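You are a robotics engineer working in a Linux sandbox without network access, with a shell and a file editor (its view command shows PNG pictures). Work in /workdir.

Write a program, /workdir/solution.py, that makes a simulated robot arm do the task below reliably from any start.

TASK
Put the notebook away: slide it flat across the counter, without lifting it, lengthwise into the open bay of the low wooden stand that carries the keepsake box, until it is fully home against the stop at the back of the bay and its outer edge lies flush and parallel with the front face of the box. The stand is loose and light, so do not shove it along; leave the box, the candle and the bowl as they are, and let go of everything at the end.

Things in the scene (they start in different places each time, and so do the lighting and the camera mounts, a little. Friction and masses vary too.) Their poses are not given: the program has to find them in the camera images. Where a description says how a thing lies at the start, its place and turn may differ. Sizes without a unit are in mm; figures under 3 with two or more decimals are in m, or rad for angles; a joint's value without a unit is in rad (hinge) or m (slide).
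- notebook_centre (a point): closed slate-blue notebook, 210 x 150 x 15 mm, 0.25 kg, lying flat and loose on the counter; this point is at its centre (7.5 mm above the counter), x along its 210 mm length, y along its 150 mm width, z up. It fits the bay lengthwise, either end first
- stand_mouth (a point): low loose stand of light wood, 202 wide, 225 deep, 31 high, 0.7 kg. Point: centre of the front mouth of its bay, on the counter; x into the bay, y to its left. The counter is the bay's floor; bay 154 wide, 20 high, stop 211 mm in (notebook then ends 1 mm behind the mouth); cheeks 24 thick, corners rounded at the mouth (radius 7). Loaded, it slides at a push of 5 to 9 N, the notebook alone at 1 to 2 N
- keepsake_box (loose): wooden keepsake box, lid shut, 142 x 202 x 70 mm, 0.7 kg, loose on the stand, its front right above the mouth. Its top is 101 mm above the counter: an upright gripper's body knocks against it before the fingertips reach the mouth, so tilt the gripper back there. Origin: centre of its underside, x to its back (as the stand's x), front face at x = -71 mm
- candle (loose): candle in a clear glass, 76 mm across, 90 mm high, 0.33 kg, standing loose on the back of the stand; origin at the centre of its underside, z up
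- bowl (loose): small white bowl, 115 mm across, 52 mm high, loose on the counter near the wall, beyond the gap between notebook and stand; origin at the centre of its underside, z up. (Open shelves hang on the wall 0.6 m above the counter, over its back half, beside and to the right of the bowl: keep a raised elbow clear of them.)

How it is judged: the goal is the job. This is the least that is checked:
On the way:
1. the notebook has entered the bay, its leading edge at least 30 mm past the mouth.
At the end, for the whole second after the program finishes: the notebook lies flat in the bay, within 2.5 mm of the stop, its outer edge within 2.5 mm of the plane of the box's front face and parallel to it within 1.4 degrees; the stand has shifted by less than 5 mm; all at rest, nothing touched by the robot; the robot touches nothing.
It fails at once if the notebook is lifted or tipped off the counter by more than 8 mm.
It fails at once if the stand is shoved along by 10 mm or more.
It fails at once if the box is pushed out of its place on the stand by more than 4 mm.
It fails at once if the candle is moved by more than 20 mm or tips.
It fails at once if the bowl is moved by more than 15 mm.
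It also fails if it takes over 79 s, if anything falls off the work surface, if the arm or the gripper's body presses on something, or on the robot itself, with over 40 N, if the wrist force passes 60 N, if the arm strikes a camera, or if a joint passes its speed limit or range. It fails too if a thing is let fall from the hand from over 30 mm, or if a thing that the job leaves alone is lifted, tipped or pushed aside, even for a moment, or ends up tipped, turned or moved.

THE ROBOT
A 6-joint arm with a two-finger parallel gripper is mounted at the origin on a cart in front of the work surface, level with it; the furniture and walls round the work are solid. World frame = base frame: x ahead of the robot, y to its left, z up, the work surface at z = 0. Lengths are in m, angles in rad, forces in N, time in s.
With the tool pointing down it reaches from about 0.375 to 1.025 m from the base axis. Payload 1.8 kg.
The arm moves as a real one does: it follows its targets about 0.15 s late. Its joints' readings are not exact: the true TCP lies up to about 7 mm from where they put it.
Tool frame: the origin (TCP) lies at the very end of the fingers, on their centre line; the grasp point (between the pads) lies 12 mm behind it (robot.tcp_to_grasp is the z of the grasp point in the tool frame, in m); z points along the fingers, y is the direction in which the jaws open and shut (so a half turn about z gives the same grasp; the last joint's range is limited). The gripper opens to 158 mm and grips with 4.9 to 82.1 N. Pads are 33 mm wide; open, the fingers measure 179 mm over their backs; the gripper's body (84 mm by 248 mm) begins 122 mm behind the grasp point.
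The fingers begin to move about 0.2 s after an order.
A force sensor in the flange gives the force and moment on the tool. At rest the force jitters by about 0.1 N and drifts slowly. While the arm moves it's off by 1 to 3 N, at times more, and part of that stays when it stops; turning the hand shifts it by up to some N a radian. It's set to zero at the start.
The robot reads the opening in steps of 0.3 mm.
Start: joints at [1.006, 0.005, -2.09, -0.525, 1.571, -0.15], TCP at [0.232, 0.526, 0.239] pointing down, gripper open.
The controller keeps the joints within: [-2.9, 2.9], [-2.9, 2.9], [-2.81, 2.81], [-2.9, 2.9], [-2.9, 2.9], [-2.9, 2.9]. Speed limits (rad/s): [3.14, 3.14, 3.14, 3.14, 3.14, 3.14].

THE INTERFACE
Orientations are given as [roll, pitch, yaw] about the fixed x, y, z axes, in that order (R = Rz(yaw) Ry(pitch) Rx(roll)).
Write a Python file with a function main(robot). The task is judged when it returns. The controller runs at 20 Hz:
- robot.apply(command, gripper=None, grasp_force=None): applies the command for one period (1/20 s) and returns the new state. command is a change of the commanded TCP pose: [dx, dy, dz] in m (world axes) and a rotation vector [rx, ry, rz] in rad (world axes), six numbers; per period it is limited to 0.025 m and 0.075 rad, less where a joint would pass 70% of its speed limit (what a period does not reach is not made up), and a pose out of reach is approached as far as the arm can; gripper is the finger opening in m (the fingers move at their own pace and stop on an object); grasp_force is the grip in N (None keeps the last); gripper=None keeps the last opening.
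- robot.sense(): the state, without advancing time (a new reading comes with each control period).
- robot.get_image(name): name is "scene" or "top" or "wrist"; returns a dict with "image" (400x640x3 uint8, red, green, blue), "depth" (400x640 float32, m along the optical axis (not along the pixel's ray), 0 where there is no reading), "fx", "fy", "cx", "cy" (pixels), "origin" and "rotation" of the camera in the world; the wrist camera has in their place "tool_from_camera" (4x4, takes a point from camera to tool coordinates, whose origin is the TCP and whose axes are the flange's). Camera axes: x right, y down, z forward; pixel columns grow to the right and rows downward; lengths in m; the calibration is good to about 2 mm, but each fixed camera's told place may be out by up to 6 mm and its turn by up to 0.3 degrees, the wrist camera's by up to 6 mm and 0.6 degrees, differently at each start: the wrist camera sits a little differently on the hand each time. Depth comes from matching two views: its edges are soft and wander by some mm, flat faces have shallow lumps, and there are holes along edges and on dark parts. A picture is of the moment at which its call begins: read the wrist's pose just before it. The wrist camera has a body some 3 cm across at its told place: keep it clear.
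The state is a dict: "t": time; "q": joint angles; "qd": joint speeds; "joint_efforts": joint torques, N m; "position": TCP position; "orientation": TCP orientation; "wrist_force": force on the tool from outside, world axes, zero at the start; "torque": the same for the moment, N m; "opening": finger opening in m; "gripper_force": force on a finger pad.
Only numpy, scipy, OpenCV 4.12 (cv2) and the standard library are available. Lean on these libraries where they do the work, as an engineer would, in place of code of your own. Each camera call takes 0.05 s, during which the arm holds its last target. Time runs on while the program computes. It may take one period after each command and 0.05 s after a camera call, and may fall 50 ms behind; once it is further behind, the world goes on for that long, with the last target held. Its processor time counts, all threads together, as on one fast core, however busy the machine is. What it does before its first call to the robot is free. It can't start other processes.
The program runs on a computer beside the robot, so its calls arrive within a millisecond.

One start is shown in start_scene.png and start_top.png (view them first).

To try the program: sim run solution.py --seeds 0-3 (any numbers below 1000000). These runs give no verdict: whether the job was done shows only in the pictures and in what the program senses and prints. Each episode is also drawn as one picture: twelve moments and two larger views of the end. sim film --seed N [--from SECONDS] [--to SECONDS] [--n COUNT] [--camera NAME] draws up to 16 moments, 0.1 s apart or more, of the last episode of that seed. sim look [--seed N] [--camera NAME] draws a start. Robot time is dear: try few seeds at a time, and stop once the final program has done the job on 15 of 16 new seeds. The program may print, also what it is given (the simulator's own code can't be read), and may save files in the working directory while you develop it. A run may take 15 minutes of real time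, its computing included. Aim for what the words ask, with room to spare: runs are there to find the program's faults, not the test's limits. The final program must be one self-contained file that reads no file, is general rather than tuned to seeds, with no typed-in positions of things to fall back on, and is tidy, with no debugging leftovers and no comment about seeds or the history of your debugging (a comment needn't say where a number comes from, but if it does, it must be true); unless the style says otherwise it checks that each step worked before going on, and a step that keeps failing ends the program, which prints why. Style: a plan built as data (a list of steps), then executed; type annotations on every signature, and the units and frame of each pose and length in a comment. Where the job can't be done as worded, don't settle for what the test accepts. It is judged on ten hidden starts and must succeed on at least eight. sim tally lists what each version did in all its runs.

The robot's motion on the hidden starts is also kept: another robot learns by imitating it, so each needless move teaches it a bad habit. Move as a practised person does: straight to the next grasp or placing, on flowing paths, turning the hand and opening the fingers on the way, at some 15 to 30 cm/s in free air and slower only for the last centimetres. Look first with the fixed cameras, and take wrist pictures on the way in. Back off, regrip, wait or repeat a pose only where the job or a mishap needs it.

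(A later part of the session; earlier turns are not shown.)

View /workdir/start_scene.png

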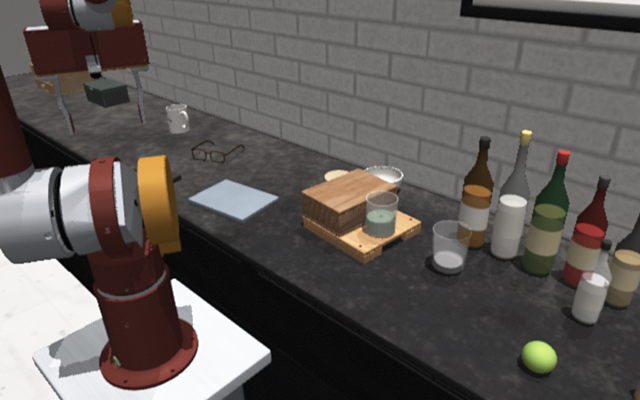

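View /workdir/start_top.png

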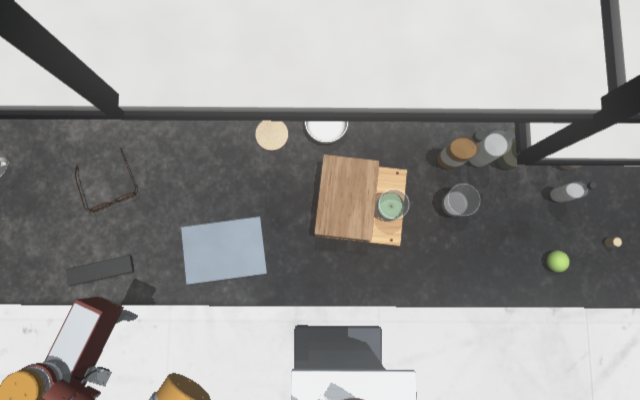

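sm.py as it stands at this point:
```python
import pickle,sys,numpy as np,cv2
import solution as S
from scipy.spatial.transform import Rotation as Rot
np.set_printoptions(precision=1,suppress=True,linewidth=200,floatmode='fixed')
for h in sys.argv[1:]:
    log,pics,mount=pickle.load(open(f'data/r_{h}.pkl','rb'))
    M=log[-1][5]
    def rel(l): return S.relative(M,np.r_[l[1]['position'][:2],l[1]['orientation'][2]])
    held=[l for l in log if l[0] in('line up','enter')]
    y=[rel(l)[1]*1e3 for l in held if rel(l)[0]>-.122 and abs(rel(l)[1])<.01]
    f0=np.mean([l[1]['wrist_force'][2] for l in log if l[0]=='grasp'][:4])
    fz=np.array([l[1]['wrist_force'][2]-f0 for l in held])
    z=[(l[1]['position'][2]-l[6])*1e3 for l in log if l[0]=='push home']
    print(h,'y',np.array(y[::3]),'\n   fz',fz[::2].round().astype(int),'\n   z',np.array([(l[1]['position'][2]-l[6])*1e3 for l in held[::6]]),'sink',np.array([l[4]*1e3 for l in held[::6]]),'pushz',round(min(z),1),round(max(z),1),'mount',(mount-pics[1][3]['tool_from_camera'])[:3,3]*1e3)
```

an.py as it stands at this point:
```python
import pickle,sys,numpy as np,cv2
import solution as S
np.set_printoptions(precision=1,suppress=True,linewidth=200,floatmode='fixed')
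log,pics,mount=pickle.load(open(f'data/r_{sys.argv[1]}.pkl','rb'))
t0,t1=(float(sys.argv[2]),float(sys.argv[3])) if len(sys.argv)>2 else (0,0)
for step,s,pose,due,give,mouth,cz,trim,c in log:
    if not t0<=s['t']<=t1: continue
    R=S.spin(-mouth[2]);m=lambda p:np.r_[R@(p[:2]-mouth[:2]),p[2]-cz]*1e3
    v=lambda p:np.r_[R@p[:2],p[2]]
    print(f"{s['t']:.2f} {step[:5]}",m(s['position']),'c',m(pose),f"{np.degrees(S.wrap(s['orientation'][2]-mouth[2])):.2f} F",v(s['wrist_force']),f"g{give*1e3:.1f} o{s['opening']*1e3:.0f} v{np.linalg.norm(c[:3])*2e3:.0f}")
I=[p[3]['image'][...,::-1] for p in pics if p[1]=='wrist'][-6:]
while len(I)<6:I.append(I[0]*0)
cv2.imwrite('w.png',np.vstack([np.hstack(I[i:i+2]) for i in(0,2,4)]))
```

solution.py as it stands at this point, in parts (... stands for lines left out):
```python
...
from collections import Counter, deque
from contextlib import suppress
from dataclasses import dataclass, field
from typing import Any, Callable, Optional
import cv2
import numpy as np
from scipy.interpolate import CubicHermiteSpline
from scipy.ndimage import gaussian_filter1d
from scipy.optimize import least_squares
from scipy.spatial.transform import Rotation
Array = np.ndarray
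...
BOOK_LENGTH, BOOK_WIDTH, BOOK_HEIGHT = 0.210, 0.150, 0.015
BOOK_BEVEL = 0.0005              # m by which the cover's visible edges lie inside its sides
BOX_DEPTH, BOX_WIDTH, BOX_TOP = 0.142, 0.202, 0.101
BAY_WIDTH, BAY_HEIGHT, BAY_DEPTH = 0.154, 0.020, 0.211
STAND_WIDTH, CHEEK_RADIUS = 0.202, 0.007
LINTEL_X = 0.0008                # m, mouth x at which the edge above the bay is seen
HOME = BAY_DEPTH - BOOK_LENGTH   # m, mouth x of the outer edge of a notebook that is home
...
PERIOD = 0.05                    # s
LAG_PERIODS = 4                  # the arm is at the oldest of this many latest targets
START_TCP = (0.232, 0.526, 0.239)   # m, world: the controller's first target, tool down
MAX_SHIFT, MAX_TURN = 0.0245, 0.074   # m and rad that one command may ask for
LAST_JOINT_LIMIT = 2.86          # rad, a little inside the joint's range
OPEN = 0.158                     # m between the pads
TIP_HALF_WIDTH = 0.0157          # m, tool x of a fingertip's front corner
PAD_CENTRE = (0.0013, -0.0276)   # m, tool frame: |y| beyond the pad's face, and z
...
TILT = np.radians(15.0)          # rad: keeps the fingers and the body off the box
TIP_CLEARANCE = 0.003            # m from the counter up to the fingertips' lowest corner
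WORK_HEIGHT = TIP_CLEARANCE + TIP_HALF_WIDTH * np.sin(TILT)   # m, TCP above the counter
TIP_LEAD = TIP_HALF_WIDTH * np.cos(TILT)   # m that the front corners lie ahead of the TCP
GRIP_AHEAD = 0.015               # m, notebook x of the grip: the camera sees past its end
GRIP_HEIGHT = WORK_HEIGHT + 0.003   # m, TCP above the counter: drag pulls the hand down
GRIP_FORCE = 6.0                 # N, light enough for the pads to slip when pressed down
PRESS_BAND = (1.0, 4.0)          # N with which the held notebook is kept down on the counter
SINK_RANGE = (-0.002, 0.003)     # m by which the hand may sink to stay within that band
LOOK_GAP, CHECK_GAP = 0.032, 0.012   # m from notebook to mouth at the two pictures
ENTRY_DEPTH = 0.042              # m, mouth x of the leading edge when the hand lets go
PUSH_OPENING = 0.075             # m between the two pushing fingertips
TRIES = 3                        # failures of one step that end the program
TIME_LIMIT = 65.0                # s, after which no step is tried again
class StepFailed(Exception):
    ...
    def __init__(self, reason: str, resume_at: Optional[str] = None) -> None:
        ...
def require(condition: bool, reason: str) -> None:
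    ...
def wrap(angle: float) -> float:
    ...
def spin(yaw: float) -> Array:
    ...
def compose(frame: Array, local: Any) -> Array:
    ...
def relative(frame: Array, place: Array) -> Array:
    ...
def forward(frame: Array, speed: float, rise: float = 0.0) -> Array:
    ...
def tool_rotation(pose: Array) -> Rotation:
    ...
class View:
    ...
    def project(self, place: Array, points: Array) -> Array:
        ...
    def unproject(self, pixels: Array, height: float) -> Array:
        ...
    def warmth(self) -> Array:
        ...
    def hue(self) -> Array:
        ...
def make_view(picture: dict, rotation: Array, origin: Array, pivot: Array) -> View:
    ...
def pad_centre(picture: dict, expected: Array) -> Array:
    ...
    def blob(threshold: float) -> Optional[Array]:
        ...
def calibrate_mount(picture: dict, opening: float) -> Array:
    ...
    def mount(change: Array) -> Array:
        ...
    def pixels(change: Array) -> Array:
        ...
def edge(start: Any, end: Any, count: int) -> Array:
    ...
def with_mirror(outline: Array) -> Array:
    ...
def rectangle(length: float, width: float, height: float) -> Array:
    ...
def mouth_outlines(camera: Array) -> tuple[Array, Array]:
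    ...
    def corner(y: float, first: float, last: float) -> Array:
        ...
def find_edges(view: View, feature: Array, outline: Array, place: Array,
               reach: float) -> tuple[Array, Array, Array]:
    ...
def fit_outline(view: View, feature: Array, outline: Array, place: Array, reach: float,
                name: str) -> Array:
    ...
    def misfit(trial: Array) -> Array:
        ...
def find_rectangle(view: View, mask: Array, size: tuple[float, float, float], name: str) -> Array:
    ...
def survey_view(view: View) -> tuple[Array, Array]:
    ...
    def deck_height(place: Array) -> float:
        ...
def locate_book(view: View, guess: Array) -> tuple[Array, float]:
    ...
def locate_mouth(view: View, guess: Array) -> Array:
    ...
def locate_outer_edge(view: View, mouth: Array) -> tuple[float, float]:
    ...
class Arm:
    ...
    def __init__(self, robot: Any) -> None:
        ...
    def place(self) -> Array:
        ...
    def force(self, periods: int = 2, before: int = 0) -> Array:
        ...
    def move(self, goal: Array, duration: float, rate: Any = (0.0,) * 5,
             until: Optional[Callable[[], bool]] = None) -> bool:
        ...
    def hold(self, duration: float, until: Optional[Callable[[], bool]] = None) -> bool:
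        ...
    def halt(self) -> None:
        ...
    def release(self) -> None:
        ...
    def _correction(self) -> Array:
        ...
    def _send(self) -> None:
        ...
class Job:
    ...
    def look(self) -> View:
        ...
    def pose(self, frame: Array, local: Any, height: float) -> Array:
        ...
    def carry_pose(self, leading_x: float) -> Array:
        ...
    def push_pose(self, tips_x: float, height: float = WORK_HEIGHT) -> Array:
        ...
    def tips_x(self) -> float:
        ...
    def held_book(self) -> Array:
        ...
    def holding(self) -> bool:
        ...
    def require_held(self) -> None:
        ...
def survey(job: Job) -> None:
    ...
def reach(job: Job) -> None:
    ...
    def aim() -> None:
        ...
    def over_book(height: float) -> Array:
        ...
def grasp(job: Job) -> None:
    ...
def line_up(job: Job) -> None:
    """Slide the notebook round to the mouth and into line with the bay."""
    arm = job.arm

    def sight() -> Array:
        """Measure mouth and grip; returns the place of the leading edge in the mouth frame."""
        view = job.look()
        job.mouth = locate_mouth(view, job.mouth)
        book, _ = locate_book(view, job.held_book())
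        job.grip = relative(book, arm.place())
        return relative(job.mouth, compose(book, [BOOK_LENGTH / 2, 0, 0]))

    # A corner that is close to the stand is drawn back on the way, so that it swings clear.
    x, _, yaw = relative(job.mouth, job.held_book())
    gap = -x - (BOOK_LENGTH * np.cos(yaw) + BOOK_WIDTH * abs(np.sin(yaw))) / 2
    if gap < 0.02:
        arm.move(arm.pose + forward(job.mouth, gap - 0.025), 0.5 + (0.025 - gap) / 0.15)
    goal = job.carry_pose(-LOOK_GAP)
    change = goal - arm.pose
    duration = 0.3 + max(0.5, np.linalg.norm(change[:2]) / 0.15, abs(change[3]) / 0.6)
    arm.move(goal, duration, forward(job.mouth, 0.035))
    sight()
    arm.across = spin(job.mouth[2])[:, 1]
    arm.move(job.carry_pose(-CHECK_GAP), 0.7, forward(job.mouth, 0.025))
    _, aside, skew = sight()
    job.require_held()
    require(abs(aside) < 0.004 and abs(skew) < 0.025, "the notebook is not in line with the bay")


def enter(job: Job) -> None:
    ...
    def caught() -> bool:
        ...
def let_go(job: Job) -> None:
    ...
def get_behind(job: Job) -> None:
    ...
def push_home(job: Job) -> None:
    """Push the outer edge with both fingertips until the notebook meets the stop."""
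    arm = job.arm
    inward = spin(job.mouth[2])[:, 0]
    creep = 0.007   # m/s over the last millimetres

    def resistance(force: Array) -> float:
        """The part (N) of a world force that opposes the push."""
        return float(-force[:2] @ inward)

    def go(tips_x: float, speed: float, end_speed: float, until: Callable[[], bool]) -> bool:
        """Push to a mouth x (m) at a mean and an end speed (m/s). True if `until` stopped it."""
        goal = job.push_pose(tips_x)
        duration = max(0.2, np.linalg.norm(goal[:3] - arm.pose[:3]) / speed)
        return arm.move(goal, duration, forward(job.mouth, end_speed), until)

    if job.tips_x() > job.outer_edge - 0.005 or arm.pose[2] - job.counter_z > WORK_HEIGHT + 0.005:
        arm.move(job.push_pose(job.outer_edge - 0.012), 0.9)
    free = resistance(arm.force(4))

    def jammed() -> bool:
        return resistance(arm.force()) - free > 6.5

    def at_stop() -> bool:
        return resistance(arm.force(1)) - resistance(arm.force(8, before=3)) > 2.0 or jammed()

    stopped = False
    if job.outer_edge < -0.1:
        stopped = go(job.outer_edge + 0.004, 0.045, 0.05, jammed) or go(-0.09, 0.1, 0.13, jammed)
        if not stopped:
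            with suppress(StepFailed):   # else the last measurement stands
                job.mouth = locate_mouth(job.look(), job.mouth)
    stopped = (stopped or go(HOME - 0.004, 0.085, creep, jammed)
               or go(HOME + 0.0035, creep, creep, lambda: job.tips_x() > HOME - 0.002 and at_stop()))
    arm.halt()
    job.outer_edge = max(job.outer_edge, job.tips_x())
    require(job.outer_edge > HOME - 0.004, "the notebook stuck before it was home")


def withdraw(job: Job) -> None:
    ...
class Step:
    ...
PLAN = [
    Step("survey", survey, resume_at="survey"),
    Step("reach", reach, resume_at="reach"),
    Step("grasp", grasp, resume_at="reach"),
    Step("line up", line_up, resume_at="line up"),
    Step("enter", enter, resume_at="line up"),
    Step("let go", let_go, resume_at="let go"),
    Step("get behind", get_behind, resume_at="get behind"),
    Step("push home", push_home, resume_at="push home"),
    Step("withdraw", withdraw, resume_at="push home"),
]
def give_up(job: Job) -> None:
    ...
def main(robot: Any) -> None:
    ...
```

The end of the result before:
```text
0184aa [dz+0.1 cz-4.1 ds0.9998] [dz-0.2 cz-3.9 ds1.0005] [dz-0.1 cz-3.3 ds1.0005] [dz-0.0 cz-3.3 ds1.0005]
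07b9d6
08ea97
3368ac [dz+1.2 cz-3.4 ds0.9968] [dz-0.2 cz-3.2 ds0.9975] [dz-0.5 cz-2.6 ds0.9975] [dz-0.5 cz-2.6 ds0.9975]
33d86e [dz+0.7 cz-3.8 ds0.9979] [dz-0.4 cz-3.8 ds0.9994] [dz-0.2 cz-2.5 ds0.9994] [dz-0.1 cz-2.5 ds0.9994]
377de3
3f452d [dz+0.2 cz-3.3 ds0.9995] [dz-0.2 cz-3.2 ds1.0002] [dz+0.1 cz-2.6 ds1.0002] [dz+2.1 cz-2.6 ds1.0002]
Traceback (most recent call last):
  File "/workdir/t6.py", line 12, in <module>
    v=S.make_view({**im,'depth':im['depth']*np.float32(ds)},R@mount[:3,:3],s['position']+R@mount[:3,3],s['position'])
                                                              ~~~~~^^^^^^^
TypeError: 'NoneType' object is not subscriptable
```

```bash
cd /workdir; set -e; sed -i 's/^    out=\[\];ds=1/    if mount is None: continue\n    out=[];ds=1/' t6.py; python3 t6.py | tail -5
cat solution.py wrap.txt > dev.py; sim run dev.py --seeds 200,210,211,212 | tee out.txt | grep -v -e survey -e grasp -e 'let go' -e 'get be' -e drawn -e printed; python3 sm.py $(grep file out.txt | awk '{print $2}'); python3 t6.py
```

```text
33d86e [dz+0.7 cz-3.8 ds0.9979] [dz-0.4 cz-3.8 ds0.9994] [dz-0.2 cz-2.5 ds0.9994] [dz-0.1 cz-2.5 ds0.9994]
3f452d [dz+0.2 cz-3.3 ds0.9995] [dz-0.2 cz-3.2 ds1.0002] [dz+0.1 cz-2.6 ds1.0002] [dz+2.1 cz-2.6 ds1.0002]
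9fffda [dz-0.2 cz-3.2 ds1.0005] [dz-0.5 cz-3.5 ds1.0022] [dz-0.3 cz-2.1 ds1.0022] [dz-0.3 cz-2.0 ds1.0022]
b55b5f [dz-0.2 cz-3.5 ds1.0005] [dz-1.0 cz-4.0 ds1.0040] [dz+0.4 cz-3.7 ds1.0040] [dz+0.4 cz-3.6 ds1.0040]
e6787b [dz-0.3 cz-4.2 ds1.0007] [dz-0.3 cz-4.2 ds1.0017] [dz+0.9 cz-3.7 ds0.9990] [dz-0.8 cz-4.2 ds1.0020]
seed 200: ran (14.65 s)
  peaks (forces smoothed over 0.04 s; joint_speed as a share of its limit): {'wrist_N': 11.99, 'joint_speed': 0.37}
    4.15 reach: mouth [ 552.9  103.  4856.1] cz -4.2 ds 1.0077 grip [0. 0. 0.] edge 0.0 q6 2.18
    6.00 line up: mouth [ 551.5  102.1 4850.8] cz -4.1 ds 1.0077 grip [14.4 -0.   7.6] edge 0.0 q6 1.78
    7.20 enter: mouth [ 551.5  102.1 4850.8] cz -4.1 ds 1.0077 grip [14.4 -0.   7.6] edge 0.0 q6 1.69
    12.00 push home: mouth [ 552.1  101.3 4849.2] cz -4.1 ds 1.0077 grip [14.4 -0.   7.6] edge -0.4 q6 1.63
    The notebook is put away: outer edge 1.1 mm behind the mouth, 0.1 degrees off parallel.
    13.25 withdraw: mouth [ 552.   102.  4850.2] cz -4.5 ds 1.0077 grip [14.4 -0.   7.6] edge 1.1 q6 1.82
    file b2159d
seed 210: ran (15.2 s)
  peaks (forces smoothed over 0.04 s; joint_speed as a share of its limit): {'wrist_N': 10.74, 'joint_speed': 0.38}
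    4.35 reach: mouth [ 590.4   79.  4814.2] cz -4.1 ds 1.0077 grip [0. 0. 0.] edge 0.0 q6 2.41
    6.60 line up: mouth [ 588.9   78.4 4809.9] cz -3.8 ds 1.0077 grip [14.1  0.   6.3] edge 0.0 q6 1.76
    7.80 enter: mouth [ 588.9   78.4 4809.9] cz -3.8 ds 1.0077 grip [14.1  0.   6.3] edge 0.0 q6 1.68
    12.55 push home: mouth [ 589.2   77.4 4809.1] cz -4.0 ds 1.0077 grip [14.1  0.   6.3] edge -0.6 q6 1.62
    The notebook is put away: outer edge 0.8 mm behind the mouth, 0.1 degrees off parallel.
    13.80 withdraw: mouth [ 589.1   78.3 4809.5] cz -4.4 ds 1.0077 grip [14.1  0.   6.3] edge 0.8 q6 1.80
    file 08ea97
seed 211: ran (15.3 s)
  peaks (forces smoothed over 0.04 s; joint_speed as a share of its limit): {'wrist_N': 10.44, 'joint_speed': 0.38}
    4.35 reach: mouth [ 574.5   34.3 4825.5] cz -3.8 ds 0.9970 grip [0. 0. 0.] edge 0.0 q6 2.41
    6.55 line up: mouth [ 574.5   33.5 4822.4] cz -3.5 ds 0.9970 grip [15.2  0.1 -0.6] edge 0.0 q6 1.69
    7.75 enter: mouth [ 574.5   33.5 4822.4] cz -3.5 ds 0.9970 grip [15.2  0.1 -0.6] edge 0.0 q6 1.60
    12.65 push home: mouth [ 574.4   33.1 4822.1] cz -3.5 ds 0.9970 grip [15.2  0.1 -0.6] edge 0.4 q6 1.53
    The notebook is put away: outer edge 1.3 mm behind the mouth, -0.1 degrees off parallel.
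    13.90 withdraw: mouth [ 574.5   33.6 4822.6] cz -3.8 ds 0.9970 grip [15.2  0.1 -0.6] edge 1.3 q6 1.73
    file 07b9d6
seed 212: ran (14.25 s)
  peaks (forces smoothed over 0.04 s; joint_speed as a share of its limit): {'wrist_N': 10.08, 'joint_speed': 0.34}
    3.75 reach: mouth [ 434.6   -8.7 4619.5] cz -4.2 ds 1.0087 grip [0. 0. 0.] edge 0.0 q6 1.71
    5.60 line up: mouth [ 434.5   -8.1 4616.9] cz -3.5 ds 1.0087 grip [16.   0.  -3.7] edge 0.0 q6 1.87
    6.80 enter: mouth [ 434.5   -8.1 4616.9] cz -3.5 ds 1.0087 grip [16.   0.  -3.7] edge 0.0 q6 1.75
    11.60 push home: mouth [ 434.4   -8.7 4616.8] cz -3.5 ds 1.0087 grip [16.   0.  -3.7] edge -0.0 q6 1.66
    The notebook is put away: outer edge 1.1 mm behind the mouth, 0.2 degrees off parallel.
    12.85 withdraw: mouth [ 434.6   -7.9 4617. ] cz -4.1 ds 1.0087 grip [16.   0.  -3.7] edge 1.1 q6 1.90
    file 377de3
4 run
b2159d y [-1.3  1.6  5.0  0.2 -0.3 -0.5 -0.3 -0.0 -0.3 -0.4 -0.7] 
   fz [ 0  4 12  9  6  5  4  5  5  5  2 -2 -2 -2 -1  2  0  1  0  1  1 -1 -1 -1  8  1  0] 
   z [9.7 8.2 8.1 7.8 8.3 7.9 7.8 7.9 7.3] sink [ 0.2  0.1 -0.4 -0.6 -0.3  0.6  1.1  2.0  2.6] pushz 4.8 10.3 mount [-1.1  2.3 -1.8]
08ea97 y [-0.3  2.8  4.8 -0.4 -0.3  0.4  0.2  0.2  0.3  0.2 -0.1] 
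   fz [ 0  3 11  8  6  6  5  4  5  7  6  5  5  3 -2 -4 -3 -3 -3 -1 -3 -4 -2 -4 -2  2  1 -1  2  3  3] 
   z [9.7 8.4 8.0 7.9 7.8 7.8 8.4 7.6 7.6 7.4 7.0] sink [ 0.2  0.1 -0.3 -0.5 -0.8 -0.6  0.3  1.2  2.1  2.9  3.0] pushz 4.6 10.4 mount [ 3.6 -3.0 -0.8]
07b9d6 y [-0.6  0.1  0.5  0.4  0.5  0.5  0.5  0.5  0.3 -0.3 -1.1] 
   fz [ 0  2  3  4  3  4  5  5 -1  5  1 -2  0  5 -2  9  1  6  5  8  4  8  6 10  8 12  4  9  6  3] 
   z [9.8 9.7 9.6 9.4 8.9 8.8 8.7 8.6 8.6 8.3] sink [ 0.2  0.5  0.5  0.4  0.6  1.2  1.0  0.7  0.0 -0.6] pushz 4.4 10.1 mount [-1.8  0.1  0.2]
377de3 y [-0.4 -1.6 -1.5 -0.8 -0.4 -0.3  0.7  1.5  0.8  1.1  0.8  0.5] 
   fz [ 0  0  5  9  8  8  7  6  4  1  4  4  3  2  1 -1 -2 -1 -2 -3 -2 -3  2  3  4  6  6] 
   z [9.8 9.3 9.2 8.7 8.4 8.3 8.5 9.1 7.9] sink [ 0.2  0.6 -0.0 -0.3 -0.3 -0.0  0.9  1.8  2.2] pushz 5.0 10.0 mount [6.7 3.1 1.4]
0184aa [dz+0.1 cz-4.1 ds0.9998] [dz-0.2 cz-3.9 ds1.0005] [dz-0.1 cz-3.3 ds1.0005] [dz-0.0 cz-3.3 ds1.0005]
07b9d6 [dz+1.7 cz-3.8 ds0.9953] [dz-0.5 cz-3.8 ds0.9971] [dz+0.2 cz-3.5 ds0.9971] [dz+0.1 cz-3.5 ds0.9971]
08ea97 [dz-2.2 cz-4.2 ds1.0062] [dz-0.4 cz-4.1 ds1.0077] [dz+0.3 cz-3.9 ds1.0077] [dz+0.2 cz-3.8 ds1.0077]
3368ac [dz+1.2 cz-3.4 ds0.9968] [dz-0.2 cz-3.2 ds0.9975] [dz-0.5 cz-2.6 ds0.9975] [dz-0.5 cz-2.6 ds0.9975]
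33d86e [dz+0.7 cz-3.8 ds0.9979] [dz-0.4 cz-3.8 ds0.9994] [dz-0.2 cz-2.5 ds0.9994] [dz-0.1 cz-2.5 ds0.9994]
377de3 [dz-1.8 cz-3.7 ds1.0050] [dz-1.0 cz-4.1 ds1.0087] [dz+0.7 cz-3.6 ds1.0087] [dz+0.9 cz-3.5 ds1.0087]
3f452d [dz+0.2 cz-3.3 ds0.9995] [dz-0.2 cz-3.2 ds1.0002] [dz+0.1 cz-2.6 ds1.0002] [dz+2.1 cz-2.6 ds1.0002]
9fffda [dz-0.2 cz-3.2 ds1.0005] [dz-0.5 cz-3.5 ds1.0022] [dz-0.3 cz-2.1 ds1.0022] [dz-0.3 cz-2.0 ds1.0022]
b2159d [dz-1.9 cz-4.1 ds1.0052] [dz-0.7 cz-4.2 ds1.0078] [dz+0.5 cz-4.0 ds1.0078] [dz+0.6 cz-4.1 ds1.0078]
b55b5f [dz-0.2 cz-3.5 ds1.0005] [dz-1.0 cz-4.0 ds1.0040] [dz+0.4 cz-3.7 ds1.0040] [dz+0.4 cz-3.6 ds1.0040]
e6787b [dz-0.3 cz-4.2 ds1.0007] [dz-0.3 cz-4.2 ds1.0017] [dz+0.9 cz-3.7 ds0.9990] [dz-0.8 cz-4.2 ds1.0020]
```

```bash
cd /workdir; python3 an.py 08ea97 4.6 8.6; python3 an.py b2159d 4.9 6.1
```

```text
4.60 grasp [-145.3  -86.1    9.8] c [-145.7  -86.3   10.1] -32.75 F [ 1.7 -3.9  0.9] g0.0 o151 v0
4.65 grasp [-145.5  -86.2    9.7] c [-145.7  -86.3   10.1] -32.74 F [ 1.8 -3.5  0.5] g0.0 o150 v0
4.70 line  [-145.5  -86.2    9.7] c [-145.7  -85.9   10.1] -32.74 F [ 1.7 -4.1  0.7] g0.2 o150 v1
4.75 line  [-145.5  -86.2    9.7] c [-145.5  -84.7   10.1] -32.72 F [ 1.5 -3.9  0.7] g0.3 o150 v2
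4.80 line  [-145.4  -86.0    9.7] c [-145.3  -82.8   10.1] -32.58 F [ 2.2 -5.3  3.7] g0.5 o150 v4
4.85 line  [-145.4  -85.4    9.7] c [-145.0  -80.4   10.1] -32.25 F [ 1.6 -7.0  8.8] g0.5 o150 v5
4.90 line  [-145.4  -84.5    9.5] c [-144.6  -77.3   10.1] -31.71 F [ 1.1 -7.1 11.9] g0.4 o150 v6
4.95 line  [-145.4  -83.6    9.0] c [-144.2  -73.7   10.1] -30.95 F [-0.2 -7.2 11.2] g0.3 o150 v7
5.00 line  [-145.0  -82.1    8.4] c [-143.6  -69.8   10.1] -29.93 F [ 0.6 -7.5  9.3] g0.1 o150 v8
5.05 line  [-144.2  -79.6    8.1] c [-143.0  -65.4   10.1] -28.74 F [ 0.9 -7.1  7.8] g-0.0 o150 v9
5.10 line  [-143.5  -76.2    8.1] c [-142.3  -60.8   10.1] -27.37 F [ 1.5 -7.4  7.0] g-0.1 o150 v9
5.15 line  [-142.9  -72.3    8.1] c [-141.5  -55.9   10.1] -25.84 F [ 2.2 -7.1  7.1] g-0.2 o150 v10
5.20 line  [-142.5  -68.2    8.0] c [-140.7  -50.9   10.1] -24.18 F [ 1.0 -6.3  6.6] g-0.2 o150 v10
5.25 line  [-142.1  -63.7    8.0] c [-139.7  -45.7   10.1] -22.40 F [ 0.8 -5.3  6.4] g-0.3 o150 v10
5.30 line  [-141.7  -59.0    8.0] c [-138.8  -40.5   10.1] -20.53 F [ 2.1 -5.6  6.3] g-0.3 o150 v11
5.35 line  [-141.4  -54.2    8.0] c [-137.7  -35.4   10.1] -18.58 F [ 2.4 -6.3  6.5] g-0.4 o150 v10
5.40 line  [-141.1  -49.3    8.0] c [-136.6  -30.4   10.1] -16.59 F [ 2.2 -5.2  4.4] g-0.4 o150 v10
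5.45 line  [-140.9  -44.4    8.0] c [-135.4  -25.5   10.1] -14.61 F [ 1.8 -4.6  6.2] g-0.4 o150 v10
5.50 line  [-140.2  -39.4    7.9] c [-134.1  -20.8   10.1] -12.68 F [ 2.1 -5.5  5.8] g-0.4 o150 v10
5.55 line  [-139.3  -34.5    7.9] c [-132.8  -16.5   10.1] -10.80 F [ 1.4 -6.2  6.9] g-0.5 o150 v9
5.60 line  [-138.3  -29.8    7.9] c [-131.4  -12.5   10.1] -8.99 F [ 2.3 -6.5  7.6] g-0.5 o150 v8
5.65 line  [-137.2  -25.3    7.9] c [-129.9   -9.0   10.1] -7.27 F [ 1.5 -6.0  7.4] g-0.6 o150 v8
5.70 line  [-136.0  -21.1    7.9] c [-128.4   -5.9   10.1] -5.68 F [ 1.8 -5.8  6.8] g-0.6 o150 v7
5.75 line  [-134.8  -17.3    7.9] c [-126.9   -3.4   10.1] -4.24 F [ 1.7 -5.2  8.0] g-0.7 o150 v6
5.80 line  [-133.6  -13.9    7.8] c [-125.3   -1.6   10.1] -2.96 F [ 1.2 -5.9  6.1] g-0.7 o150 v5
5.85 line  [-132.2  -11.1    7.8] c [-123.6   -0.4   10.1] -1.88 F [ 0.5 -4.9  7.1] g-0.8 o150 v4
5.90 line  [-130.9   -8.8    7.8] c [-121.9   -0.0   10.1] -1.01 F [ 1.5 -5.0  5.6] g-0.8 o150 v4
6.00 line  [-128.9   -5.4    7.6] c [-119.3    0.6    9.8] 0.09 F [ 0.3 -4.3  3.9] g-0.9 o150 v8
6.05 line  [-127.4   -4.6    7.6] c [-117.8    0.6    9.8] 0.34 F [-0.5 -5.2  3.7] g-0.9 o150 v4
6.10 line  [-125.4   -3.4    7.6] c [-116.2    0.5    9.8] 0.46 F [-0.4 -4.1  1.9] g-0.9 o150 v4
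6.15 line  [-121.9   -1.7    7.6] c [-114.7    0.5    9.8] 0.43 F [ 1.3 -3.2 -1.6] g-0.9 o150 v3
6.20 line  [-118.6   -0.3    7.7] c [-113.3    0.4    9.8] 0.37 F [ 3.0 -3.0 -2.8] g-0.7 o150 v3
6.25 line  [-116.7    0.7    7.8] c [-111.9    0.4    9.8] 0.36 F [ 2.8 -2.8 -2.9] g-0.6 o150 v3
6.30 line  [-115.3    1.5    8.1] c [-110.6    0.3    9.8] 0.36 F [ 2.4 -3.4 -2.3] g-0.4 o150 v3
6.35 line  [-113.8    2.7    8.6] c [-109.2    0.3    9.8] 0.34 F [ 2.9 -2.7 -2.6] g-0.3 o150 v3
6.40 line  [-112.1    4.0    9.2] c [-107.9    0.2    9.8] 0.31 F [ 2.8 -2.8 -2.5] g-0.1 o150 v3
6.45 line  [-110.8    5.1    9.8] c [-106.7    0.2    9.8] 0.28 F [ 2.7 -2.3 -2.0] g0.0 o150 v3
6.50 line  [-109.5    4.7    9.6] c [-105.4    0.1    9.8] 0.30 F [ 2.7 -2.6 -2.6] g0.2 o150 v4
6.55 line  [-108.1    2.8    8.4] c [-104.1    0.1    9.8] 0.36 F [ 3.4 -2.3 -2.3] g0.3 o150 v3
6.60 line  [-106.8    1.0    7.6] c [-102.9    0.1    9.8] 0.42 F [ 1.9 -2.0  0.4] g0.5 o150 v3
6.70 enter [-104.3   -0.1    7.5] c [-100.1    0.5    9.7] 0.56 F [ 1.6 -2.1 -0.6] g0.6 o150 v5
6.75 enter [-103.2   -0.5    7.5] c [-98.9   0.4   9.7] 0.58 F [ 2.2 -3.4 -0.7] g0.8 o150 v2
6.80 enter [-102.2   -0.3    7.5] c [-97.6   0.3   9.7] 0.60 F [ 1.4 -3.0 -1.7] g0.9 o150 v3
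6.85 enter [-100.3   -0.0    7.5] c [-96.3   0.3   9.7] 0.56 F [ 2.1 -3.2 -0.4] g1.1 o150 v3
6.90 enter [-98.6   0.3   7.6] c [-94.8   0.2   9.7] 0.52 F [ 2.9 -2.7 -3.0] g1.2 o150 v3
6.95 enter [-97.3   0.5   7.5] c [-93.2   0.1   9.7] 0.48 F [ 1.6 -3.7 -1.1] g1.4 o150 v3
7.00 enter [-96.1   0.7   7.6] c [-91.4   0.1   9.7] 0.47 F [ 2.3 -3.1 -1.6] g1.5 o150 v4
7.05 enter [-94.9   0.7   7.6] c [-89.3   0.1   9.7] 0.43 F [ 0.8 -2.5 -2.7] g1.7 o150 v4
7.10 enter [-92.8   0.6   7.7] c [-86.9   0.0   9.7] 0.41 F [ 2.4 -2.6 -2.9] g1.8 o150 v5
7.15 enter [-91.2   0.5   7.7] c [-84.2   0.0   9.7] 0.38 F [ 0.8 -1.8 -2.5] g2.0 o150 v5
7.20 enter [-88.9   0.5   7.6] c [-81.2   0.0   9.7] 0.39 F [ 0.9 -2.9 -0.9] g2.1 o150 v6
7.25 enter [-86.7   0.6   7.7] c [-77.8   0.0   9.7] 0.38 F [ 1.4 -2.9 -2.1] g2.3 o150 v7
7.30 enter [-83.8   0.5   7.6] c [-74.3   0.0   9.7] 0.37 F [ 0.6 -4.0  2.6] g2.4 o150 v7
7.35 enter [-80.5   0.6   7.7] c [-70.7   0.0   9.7] 0.37 F [ 1.8 -2.2 -0.5] g2.6 o150 v7
7.40 enter [-77.6   0.6   7.5] c [-67.1   0.0   9.7] 0.34 F [-0.0 -2.4  1.6] g2.7 o150 v7
7.45 enter [-73.7   0.6   7.4] c [-63.6   0.0   9.7] 0.35 F [ 1.5 -1.8  2.3] g2.9 o150 v7
7.50 enter [-70.4   0.7   7.4] c [-60.2   0.0   9.7] 0.33 F [ 1.2 -0.8 -0.1] g2.9 o150 v7
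7.55 enter [-66.7   0.5   7.2] c [-57.2   0.0   9.7] 0.33 F [-0.4 -2.2  2.8] g3.0 o150 v6
7.60 enter [-63.2   0.5   7.2] c [-54.4   0.0   9.7] 0.32 F [ 0.6 -3.1  3.0] g3.0 o150 v5
7.65 enter [-60.1   0.3   7.0] c [-52.2   0.0   9.7] 0.32 F [ 0.4 -3.1  2.8] g3.0 o150 v5
7.70 enter [-57.0   0.2   7.0] c [-50.4   0.0   9.7] 0.32 F [ 0.9 -3.2  4.1] g3.0 o150 v3
7.75 enter [-54.6   0.2   7.0] c [-49.3   0.0   9.7] 0.31 F [ 0.5 -2.9  4.3] g3.0 o150 v2
7.80 enter [-52.3   0.2   7.0] c [-48.9   0.0   9.7] 0.32 F [ 0.8 -2.8  4.3] g3.0 o150 v1
7.85 let g [-50.8   0.2   7.0] c [-48.9   0.0   6.7] 0.31 F [ 1.2 -3.1  4.3] g0.0 o150 v1
7.90 let g [-49.9   0.2   7.0] c [-48.9   0.0   6.7] 0.31 F [ 0.8 -3.3  4.7] g0.0 o150 v0
7.95 let g [-49.7   0.2   6.9] c [-48.9   0.0   6.7] 0.33 F [ 0.3 -3.3  4.8] g0.0 o150 v0
8.00 let g [-49.7   0.2   6.9] c [-48.9   0.0   6.7] 0.33 F [ 0.3 -3.4  5.0] g0.0 o150 v0
8.05 let g [-48.3  -0.3   6.6] c [-48.9   0.0   6.7] 0.33 F [ 2.6 -1.9  0.7] g0.0 o155 v0
8.10 get b [-47.7  -0.8   6.1] c [-49.1   0.0   7.5] 0.31 F [ 4.1 -2.8 -0.3] g0.0 o157 v2
8.15 get b [-48.2  -0.5   6.5] c [-49.8   0.0   9.5] 0.33 F [ 2.6 -3.2  0.6] g0.0 o157 v4
8.20 get b [-48.4  -0.3   6.7] c [-51.2   0.0  12.5] 0.33 F [ 2.3 -2.5 -0.1] g0.0 o158 v7
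8.25 get b [-47.8  -0.5   7.6] c [-53.4   0.0  16.1] 0.29 F [ 3.4 -3.6 -0.9] g0.0 o158 v9
8.30 get b [-48.0  -0.4   9.8] c [-56.6   0.0  20.2] 0.22 F [ 2.1 -2.0  0.1] g0.0 o158 v10
8.35 get b [-48.2  -1.0  12.7] c [-61.1   0.0  24.3] 0.02 F [ 2.9 -1.9  0.2] g0.0 o158 v12
8.40 get b [-49.8  -2.5  15.4] c [-66.9   0.0  28.1] -0.08 F [ 3.5 -4.1 -0.4] g0.0 o158 v14
8.45 get b [-54.0  -3.1  18.8] c [-74.2   0.0  31.5] -0.12 F [ 3.8 -3.5 -0.1] g0.0 o158 v16
8.50 get b [-59.6  -2.2  23.3] c [-83.3  -0.0  34.0] -0.17 F [ 3.1 -2.7 -0.3] g0.0 o158 v19
8.55 get b [-66.4  -0.7  28.0] c [-93.7   0.0  35.8] -0.23 F [ 3.0 -1.7  0.7] g0.0 o158 v21
8.60 get b [-74.5   0.1  31.6] c [-104.7   -0.0   37.3] -0.26 F [ 3.4 -2.5  1.3] g0.0 o158 v22
4.90 line  [-129.7  -40.6    8.1] c [-129.9  -24.4   10.1] -13.45 F [ 1.9 -2.8  6.8] g-0.2 o150 v9
4.95 line  [-129.7  -36.4    8.1] c [-129.4  -19.7   10.1] -11.84 F [ 1.9 -2.6  7.9] g-0.3 o150 v9
5.00 line  [-129.8  -32.0    8.1] c [-128.8  -15.3   10.1] -10.15 F [ 2.6 -2.4  5.7] g-0.3 o150 v9
5.05 line  [-129.9  -27.6    8.1] c [-128.0  -11.1   10.1] -8.44 F [ 0.8 -1.8  6.0] g-0.4 o150 v8
5.10 line  [-130.1  -23.4    8.1] c [-127.1   -7.5   10.1] -6.74 F [ 0.1 -0.7  4.3] g-0.4 o150 v8
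5.15 line  [-130.3  -19.3    8.1] c [-126.1   -4.4   10.1] -5.12 F [ 0.1 -0.9  5.1] g-0.5 o150 v7
5.20 line  [-130.1  -15.5    8.0] c [-124.8   -2.0   10.1] -3.67 F [-0.7 -1.3  5.7] g-0.5 o150 v5
5.25 line  [-129.5  -12.1    8.0] c [-123.4   -0.5   10.1] -2.41 F [-0.0 -2.0  4.7] g-0.5 o150 v4
5.30 line  [-128.8   -9.4    8.0] c [-121.8   -0.0   10.1] -1.38 F [-0.3 -2.0  5.4] g-0.5 o150 v3
5.40 line  [-128.1   -6.0    7.8] c [-119.4    0.1    9.9] 0.00 F [-0.2 -1.5  5.1] g-0.5 o150 v8
5.45 line  [-127.3   -5.2    7.8] c [-117.8    0.1    9.9] 0.30 F [-0.8 -2.1  4.8] g-0.6 o150 v4
5.50 line  [-125.9   -4.1    7.8] c [-116.2    0.1    9.9] 0.49 F [-1.2 -1.9  3.8] g-0.6 o150 v4
5.55 line  [-122.9   -2.8    7.8] c [-114.7    0.1    9.9] 0.52 F [ 0.1 -1.0  2.6] g-0.6 o150 v3
5.60 line  [-119.9   -1.3    7.8] c [-113.2    0.1    9.9] 0.51 F [ 0.5 -0.4  0.2] g-0.6 o150 v3
5.65 line  [-117.7   -0.2    7.9] c [-111.8    0.1    9.9] 0.48 F [ 0.2  0.3 -1.6] g-0.6 o150 v3
5.70 line  [-115.7    0.6    8.0] c [-110.4    0.1    9.9] 0.47 F [ 0.3 -0.3 -1.2] g-0.4 o150 v3
5.75 line  [-113.9    1.5    8.3] c [-109.0    0.1    9.9] 0.45 F [ 1.4 -1.0 -1.9] g-0.3 o150 v3
5.80 line  [-112.4    2.9    8.9] c [-107.7    0.1    9.9] 0.41 F [ 1.1  0.6 -1.9] g-0.1 o150 v3
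5.85 line  [-111.0    4.3    9.6] c [-106.4    0.1    9.9] 0.38 F [ 0.9  0.8 -1.4] g0.0 o150 v3
5.90 line  [-109.7    4.9    9.9] c [-105.1    0.1    9.9] 0.36 F [ 0.4  1.6 -0.5] g0.2 o150 v4
5.95 line  [-108.1    3.9    9.4] c [-103.8    0.1    9.9] 0.38 F [ 0.7  1.6 -0.5] g0.3 o150 v3
6.00 line  [-106.6    1.7    8.0] c [-102.5    0.1    9.9] 0.44 F [0.1 0.8 1.1] g0.5 o150 v3
6.10 enter [-104.1    0.9    7.9] c [-99.8   0.7   9.9] 0.61 F [-0.2  1.6  2.7] g0.6 o150 v5
```

```bash
cd /workdir; set -e; sed -i 's/abs(aside) < 0.004/abs(aside) < 0.006/; s/job.tips_x() > HOME - 0.002 and/job.tips_x() > HOME - 0.003 and/' solution.py; grep -n -e 'abs(aside)' -e 'and at_stop' solution.py; sim run solution.py --seeds 300-315 | grep -v -e drawn -e printed; sim tally | tail -2
```

```text
621:    require(abs(aside) < 0.006 and abs(skew) < 0.025, "the notebook is not in line with the bay")
695:               or go(HOME + 0.0035, creep, creep, lambda: job.tips_x() > HOME - 0.003 and at_stop()))
seed 300: ran (15.45 s)
  peaks (forces smoothed over 0.04 s; joint_speed as a share of its limit): {'wrist_N': 10.94, 'joint_speed': 0.39}
    The notebook is put away: outer edge 1.6 mm behind the mouth, -0.2 degrees off parallel.
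seed 301: ran (14.9 s)
  peaks (forces smoothed over 0.04 s; joint_speed as a share of its limit): {'wrist_N': 9.9, 'joint_speed': 0.35}
    The notebook is put away: outer edge 1.6 mm behind the mouth, -0.0 degrees off parallel.
seed 302: ran (14.45 s)
  peaks (forces smoothed over 0.04 s; joint_speed as a share of its limit): {'wrist_N': 12.03, 'joint_speed': 0.38}
    The notebook is put away: outer edge 1.6 mm behind the mouth, 0.0 degrees off parallel.
seed 303: ran (14.55 s)
  peaks (forces smoothed over 0.04 s; joint_speed as a share of its limit): {'wrist_N': 8.47, 'joint_speed': 0.34}
    The notebook is put away: outer edge 1.3 mm behind the mouth, -0.0 degrees off parallel.
seed 304: ran (14.75 s)
  peaks (forces smoothed over 0.04 s; joint_speed as a share of its limit): {'wrist_N': 9.72, 'joint_speed': 0.38}
    The notebook is put away: outer edge 1.0 mm behind the mouth, 0.2 degrees off parallel.
seed 305: ran (14.8 s)
  peaks (forces smoothed over 0.04 s; joint_speed as a share of its limit): {'wrist_N': 11.85, 'joint_speed': 0.41}
    The notebook is put away: outer edge 1.6 mm behind the mouth, -0.0 degrees off parallel.
seed 306: ran (15.2 s)
  peaks (forces smoothed over 0.04 s; joint_speed as a share of its limit): {'wrist_N': 10.26, 'joint_speed': 0.35}
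    The notebook is put away: outer edge 1.0 mm behind the mouth, 0.1 degrees off parallel.
seed 307: ran (14.3 s)
  peaks (forces smoothed over 0.04 s; joint_speed as a share of its limit): {'wrist_N': 9.42, 'joint_speed': 0.33}
    The notebook is put away: outer edge 1.2 mm behind the mouth, 0.1 degrees off parallel.
seed 308: ran (14.55 s)
  peaks (forces smoothed over 0.04 s; joint_speed as a share of its limit): {'wrist_N': 7.99, 'joint_speed': 0.34}
    The notebook is put away: outer edge 1.5 mm behind the mouth, -0.1 degrees off parallel.
seed 309: ran (14.7 s)
  peaks (forces smoothed over 0.04 s; joint_speed as a share of its limit): {'wrist_N': 9.17, 'joint_speed': 0.38}
    The notebook is put away: outer edge 0.9 mm behind the mouth, -0.5 degrees off parallel.
seed 310: ran (15.05 s)
  peaks (forces smoothed over 0.04 s; joint_speed as a share of its limit): {'wrist_N': 8.02, 'joint_speed': 0.34}
    The notebook is put away: outer edge 1.3 mm behind the mouth, -0.1 degrees off parallel.
seed 311: ran (15.1 s)
  peaks (forces smoothed over 0.04 s; joint_speed as a share of its limit): {'wrist_N': 10.57, 'joint_speed': 0.35}
    The notebook is put away: outer edge 1.1 mm behind the mouth, 0.1 degrees off parallel.
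seed 312: ran (14.8 s)
  peaks (forces smoothed over 0.04 s; joint_speed as a share of its limit): {'wrist_N': 11.31, 'joint_speed': 0.38}
    The notebook is put away: outer edge 1.6 mm behind the mouth, -0.1 degrees off parallel.
seed 313: ran (15.25 s)
  peaks (forces smoothed over 0.04 s; joint_speed as a share of its limit): {'wrist_N': 11.81, 'joint_speed': 0.4}
    The notebook is put away: outer edge 1.3 mm behind the mouth, -0.1 degrees off parallel.
seed 314: ran (14.65 s)
  peaks (forces smoothed over 0.04 s; joint_speed as a share of its limit): {'wrist_N': 11.13, 'joint_speed': 0.31}
    The notebook is put away: outer edge 1.6 mm behind the mouth, -0.0 degrees off parallel.
seed 315: ran (14.6 s)
  peaks (forces smoothed over 0.04 s; joint_speed as a share of its limit): {'wrist_N': 8.86, 'joint_speed': 0.35}
    The notebook is put away: outer edge 1.5 mm behind the mouth, -0.1 degrees off parallel.
16 run
version 12, dev.py: 4 runs, on seeds 200,210-212; peak wrist force 12 N, highest fall 0 mm, largest shift of a thing to be left alone 0 mm
version 13, solution.py as it stands: 16 runs, on seeds 300-315; peak wrist force 12 N, highest fall 0 mm, largest shift of a thing to be left alone 0 mm
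```

```bash
cd /workdir; python3 - <<'E'
import ast
s=open('solution.py').read()
for n in ast.walk(ast.parse(s)):
    if isinstance(n,ast.FunctionDef) and (n.returns is None or any(a.annotation is None and a.arg!='self' for a in n.args.args)): print('unannotated',n.name)
print(len(s.splitlines()),[w for w in('seed','pickle','open(','TODO') if w in s])
E
sed -n 14,66p solution.py; cp pics/film_*_309.png last.png; sim tally | tail -1
```

View /workdir/last.png

```text
764 []
"""
from collections import Counter, deque
from contextlib import suppress
from dataclasses import dataclass, field
from typing import Any, Callable, Optional

import cv2
import numpy as np
from scipy.interpolate import CubicHermiteSpline
from scipy.ndimage import gaussian_filter1d
from scipy.optimize import least_squares
from scipy.spatial.transform import Rotation

Array = np.ndarray
cv2.setNumThreads(1)

# The things (m, each in its own frame).
BOOK_LENGTH, BOOK_WIDTH, BOOK_HEIGHT = 0.210, 0.150, 0.015
BOOK_BEVEL = 0.0005              # m by which the cover's visible edges lie inside its sides
BOX_DEPTH, BOX_WIDTH, BOX_TOP = 0.142, 0.202, 0.101
BAY_WIDTH, BAY_HEIGHT, BAY_DEPTH = 0.154, 0.020, 0.211
STAND_WIDTH, CHEEK_RADIUS = 0.202, 0.007
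LINTEL_X = 0.0008                # m, mouth x at which the edge above the bay is seen
HOME = BAY_DEPTH - BOOK_LENGTH   # m, mouth x of the outer edge of a notebook that is home

# The robot.
PERIOD = 0.05                    # s
LAG_PERIODS = 4                  # the arm is at the oldest of this many latest targets
START_TCP = (0.232, 0.526, 0.239)   # m, world: the controller's first target, tool down
MAX_SHIFT, MAX_TURN = 0.0245, 0.074   # m and rad that one command may ask for
LAST_JOINT_LIMIT = 2.86          # rad, a little inside the joint's range
OPEN = 0.158                     # m between the pads
TIP_HALF_WIDTH = 0.0157          # m, tool x of a fingertip's front corner
PAD_CENTRE = (0.0013, -0.0276)   # m, tool frame: |y| beyond the pad's face, and z

# The way of working.
TILT = np.radians(15.0)          # rad: keeps the fingers and the body off the box
TIP_CLEARANCE = 0.003            # m from the counter up to the fingertips' lowest corner
WORK_HEIGHT = TIP_CLEARANCE + TIP_HALF_WIDTH * np.sin(TILT)   # m, TCP above the counter
TIP_LEAD = TIP_HALF_WIDTH * np.cos(TILT)   # m that the front corners lie ahead of the TCP
GRIP_AHEAD = 0.015               # m, notebook x of the grip: the camera sees past its end
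GRIP_HEIGHT = WORK_HEIGHT + 0.003   # m, TCP above the counter: drag pulls the hand down
GRIP_FORCE = 6.0                 # N, light enough for the pads to slip when pressed down
PRESS_BAND = (1.0, 4.0)          # N with which the held notebook is kept down on the counter
SINK_RANGE = (-0.002, 0.003)     # m by which the hand may sink to stay within that band
LOOK_GAP, CHECK_GAP = 0.032, 0.012   # m from notebook to mouth at the two pictures
ENTRY_DEPTH = 0.042              # m, mouth x of the leading edge when the hand lets go
PUSH_OPENING = 0.075             # m between the two pushing fingertips
TRIES = 3                        # failures of one step that end the program
TIME_LIMIT = 65.0                # s, after which no step is tried again


class StepFailed(Exception):
version 13, solution.py as it stands: 16 runs, on seeds 300-315; peak wrist force 12 N, highest fall 0 mm, largest shift of a thing to be left alone 0 mm
```

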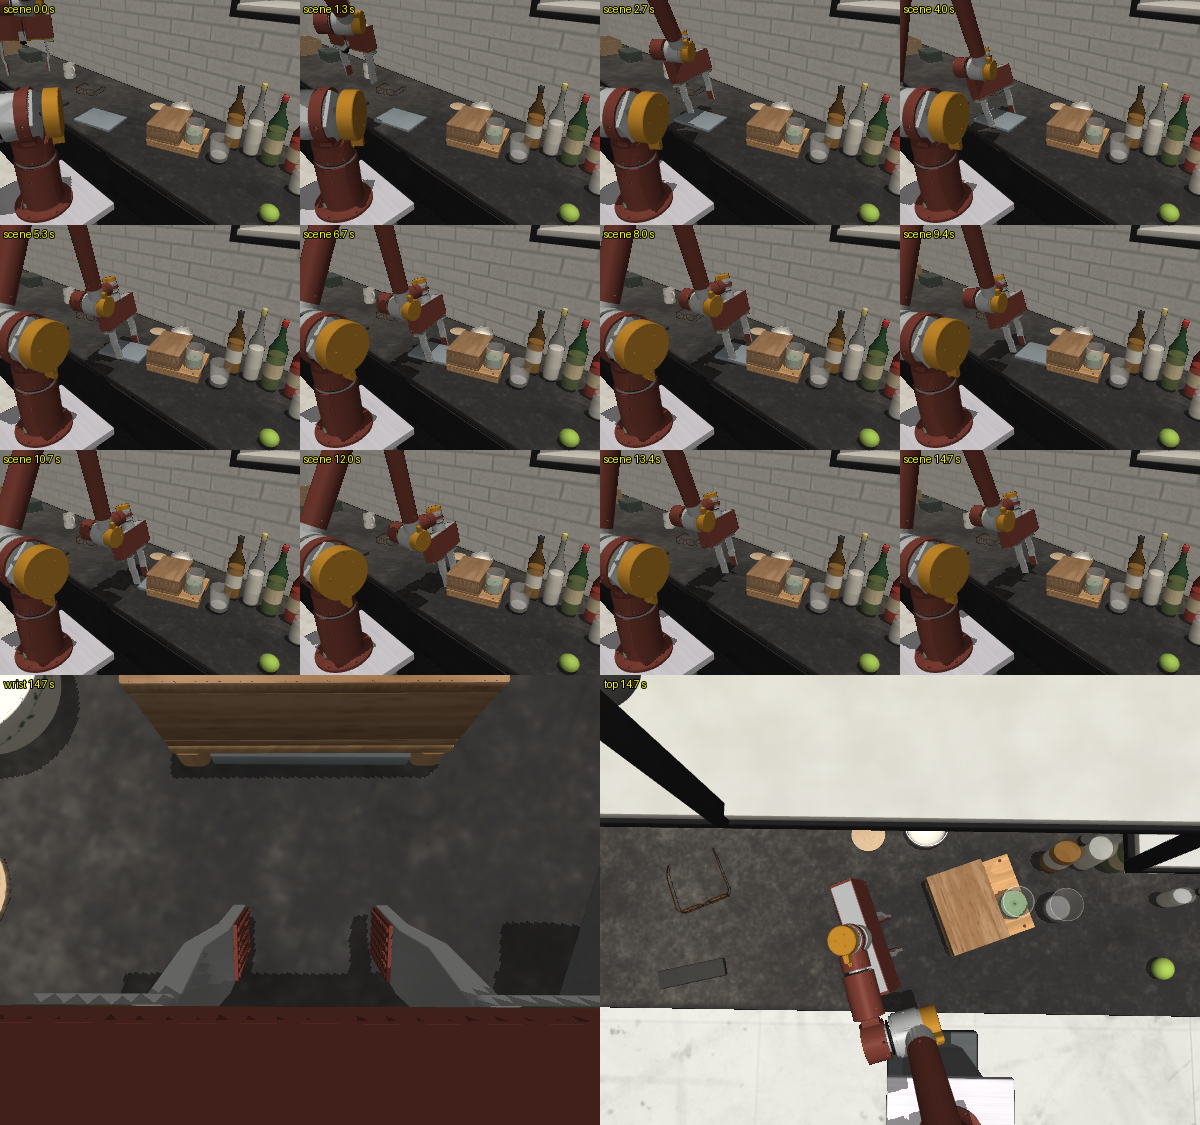

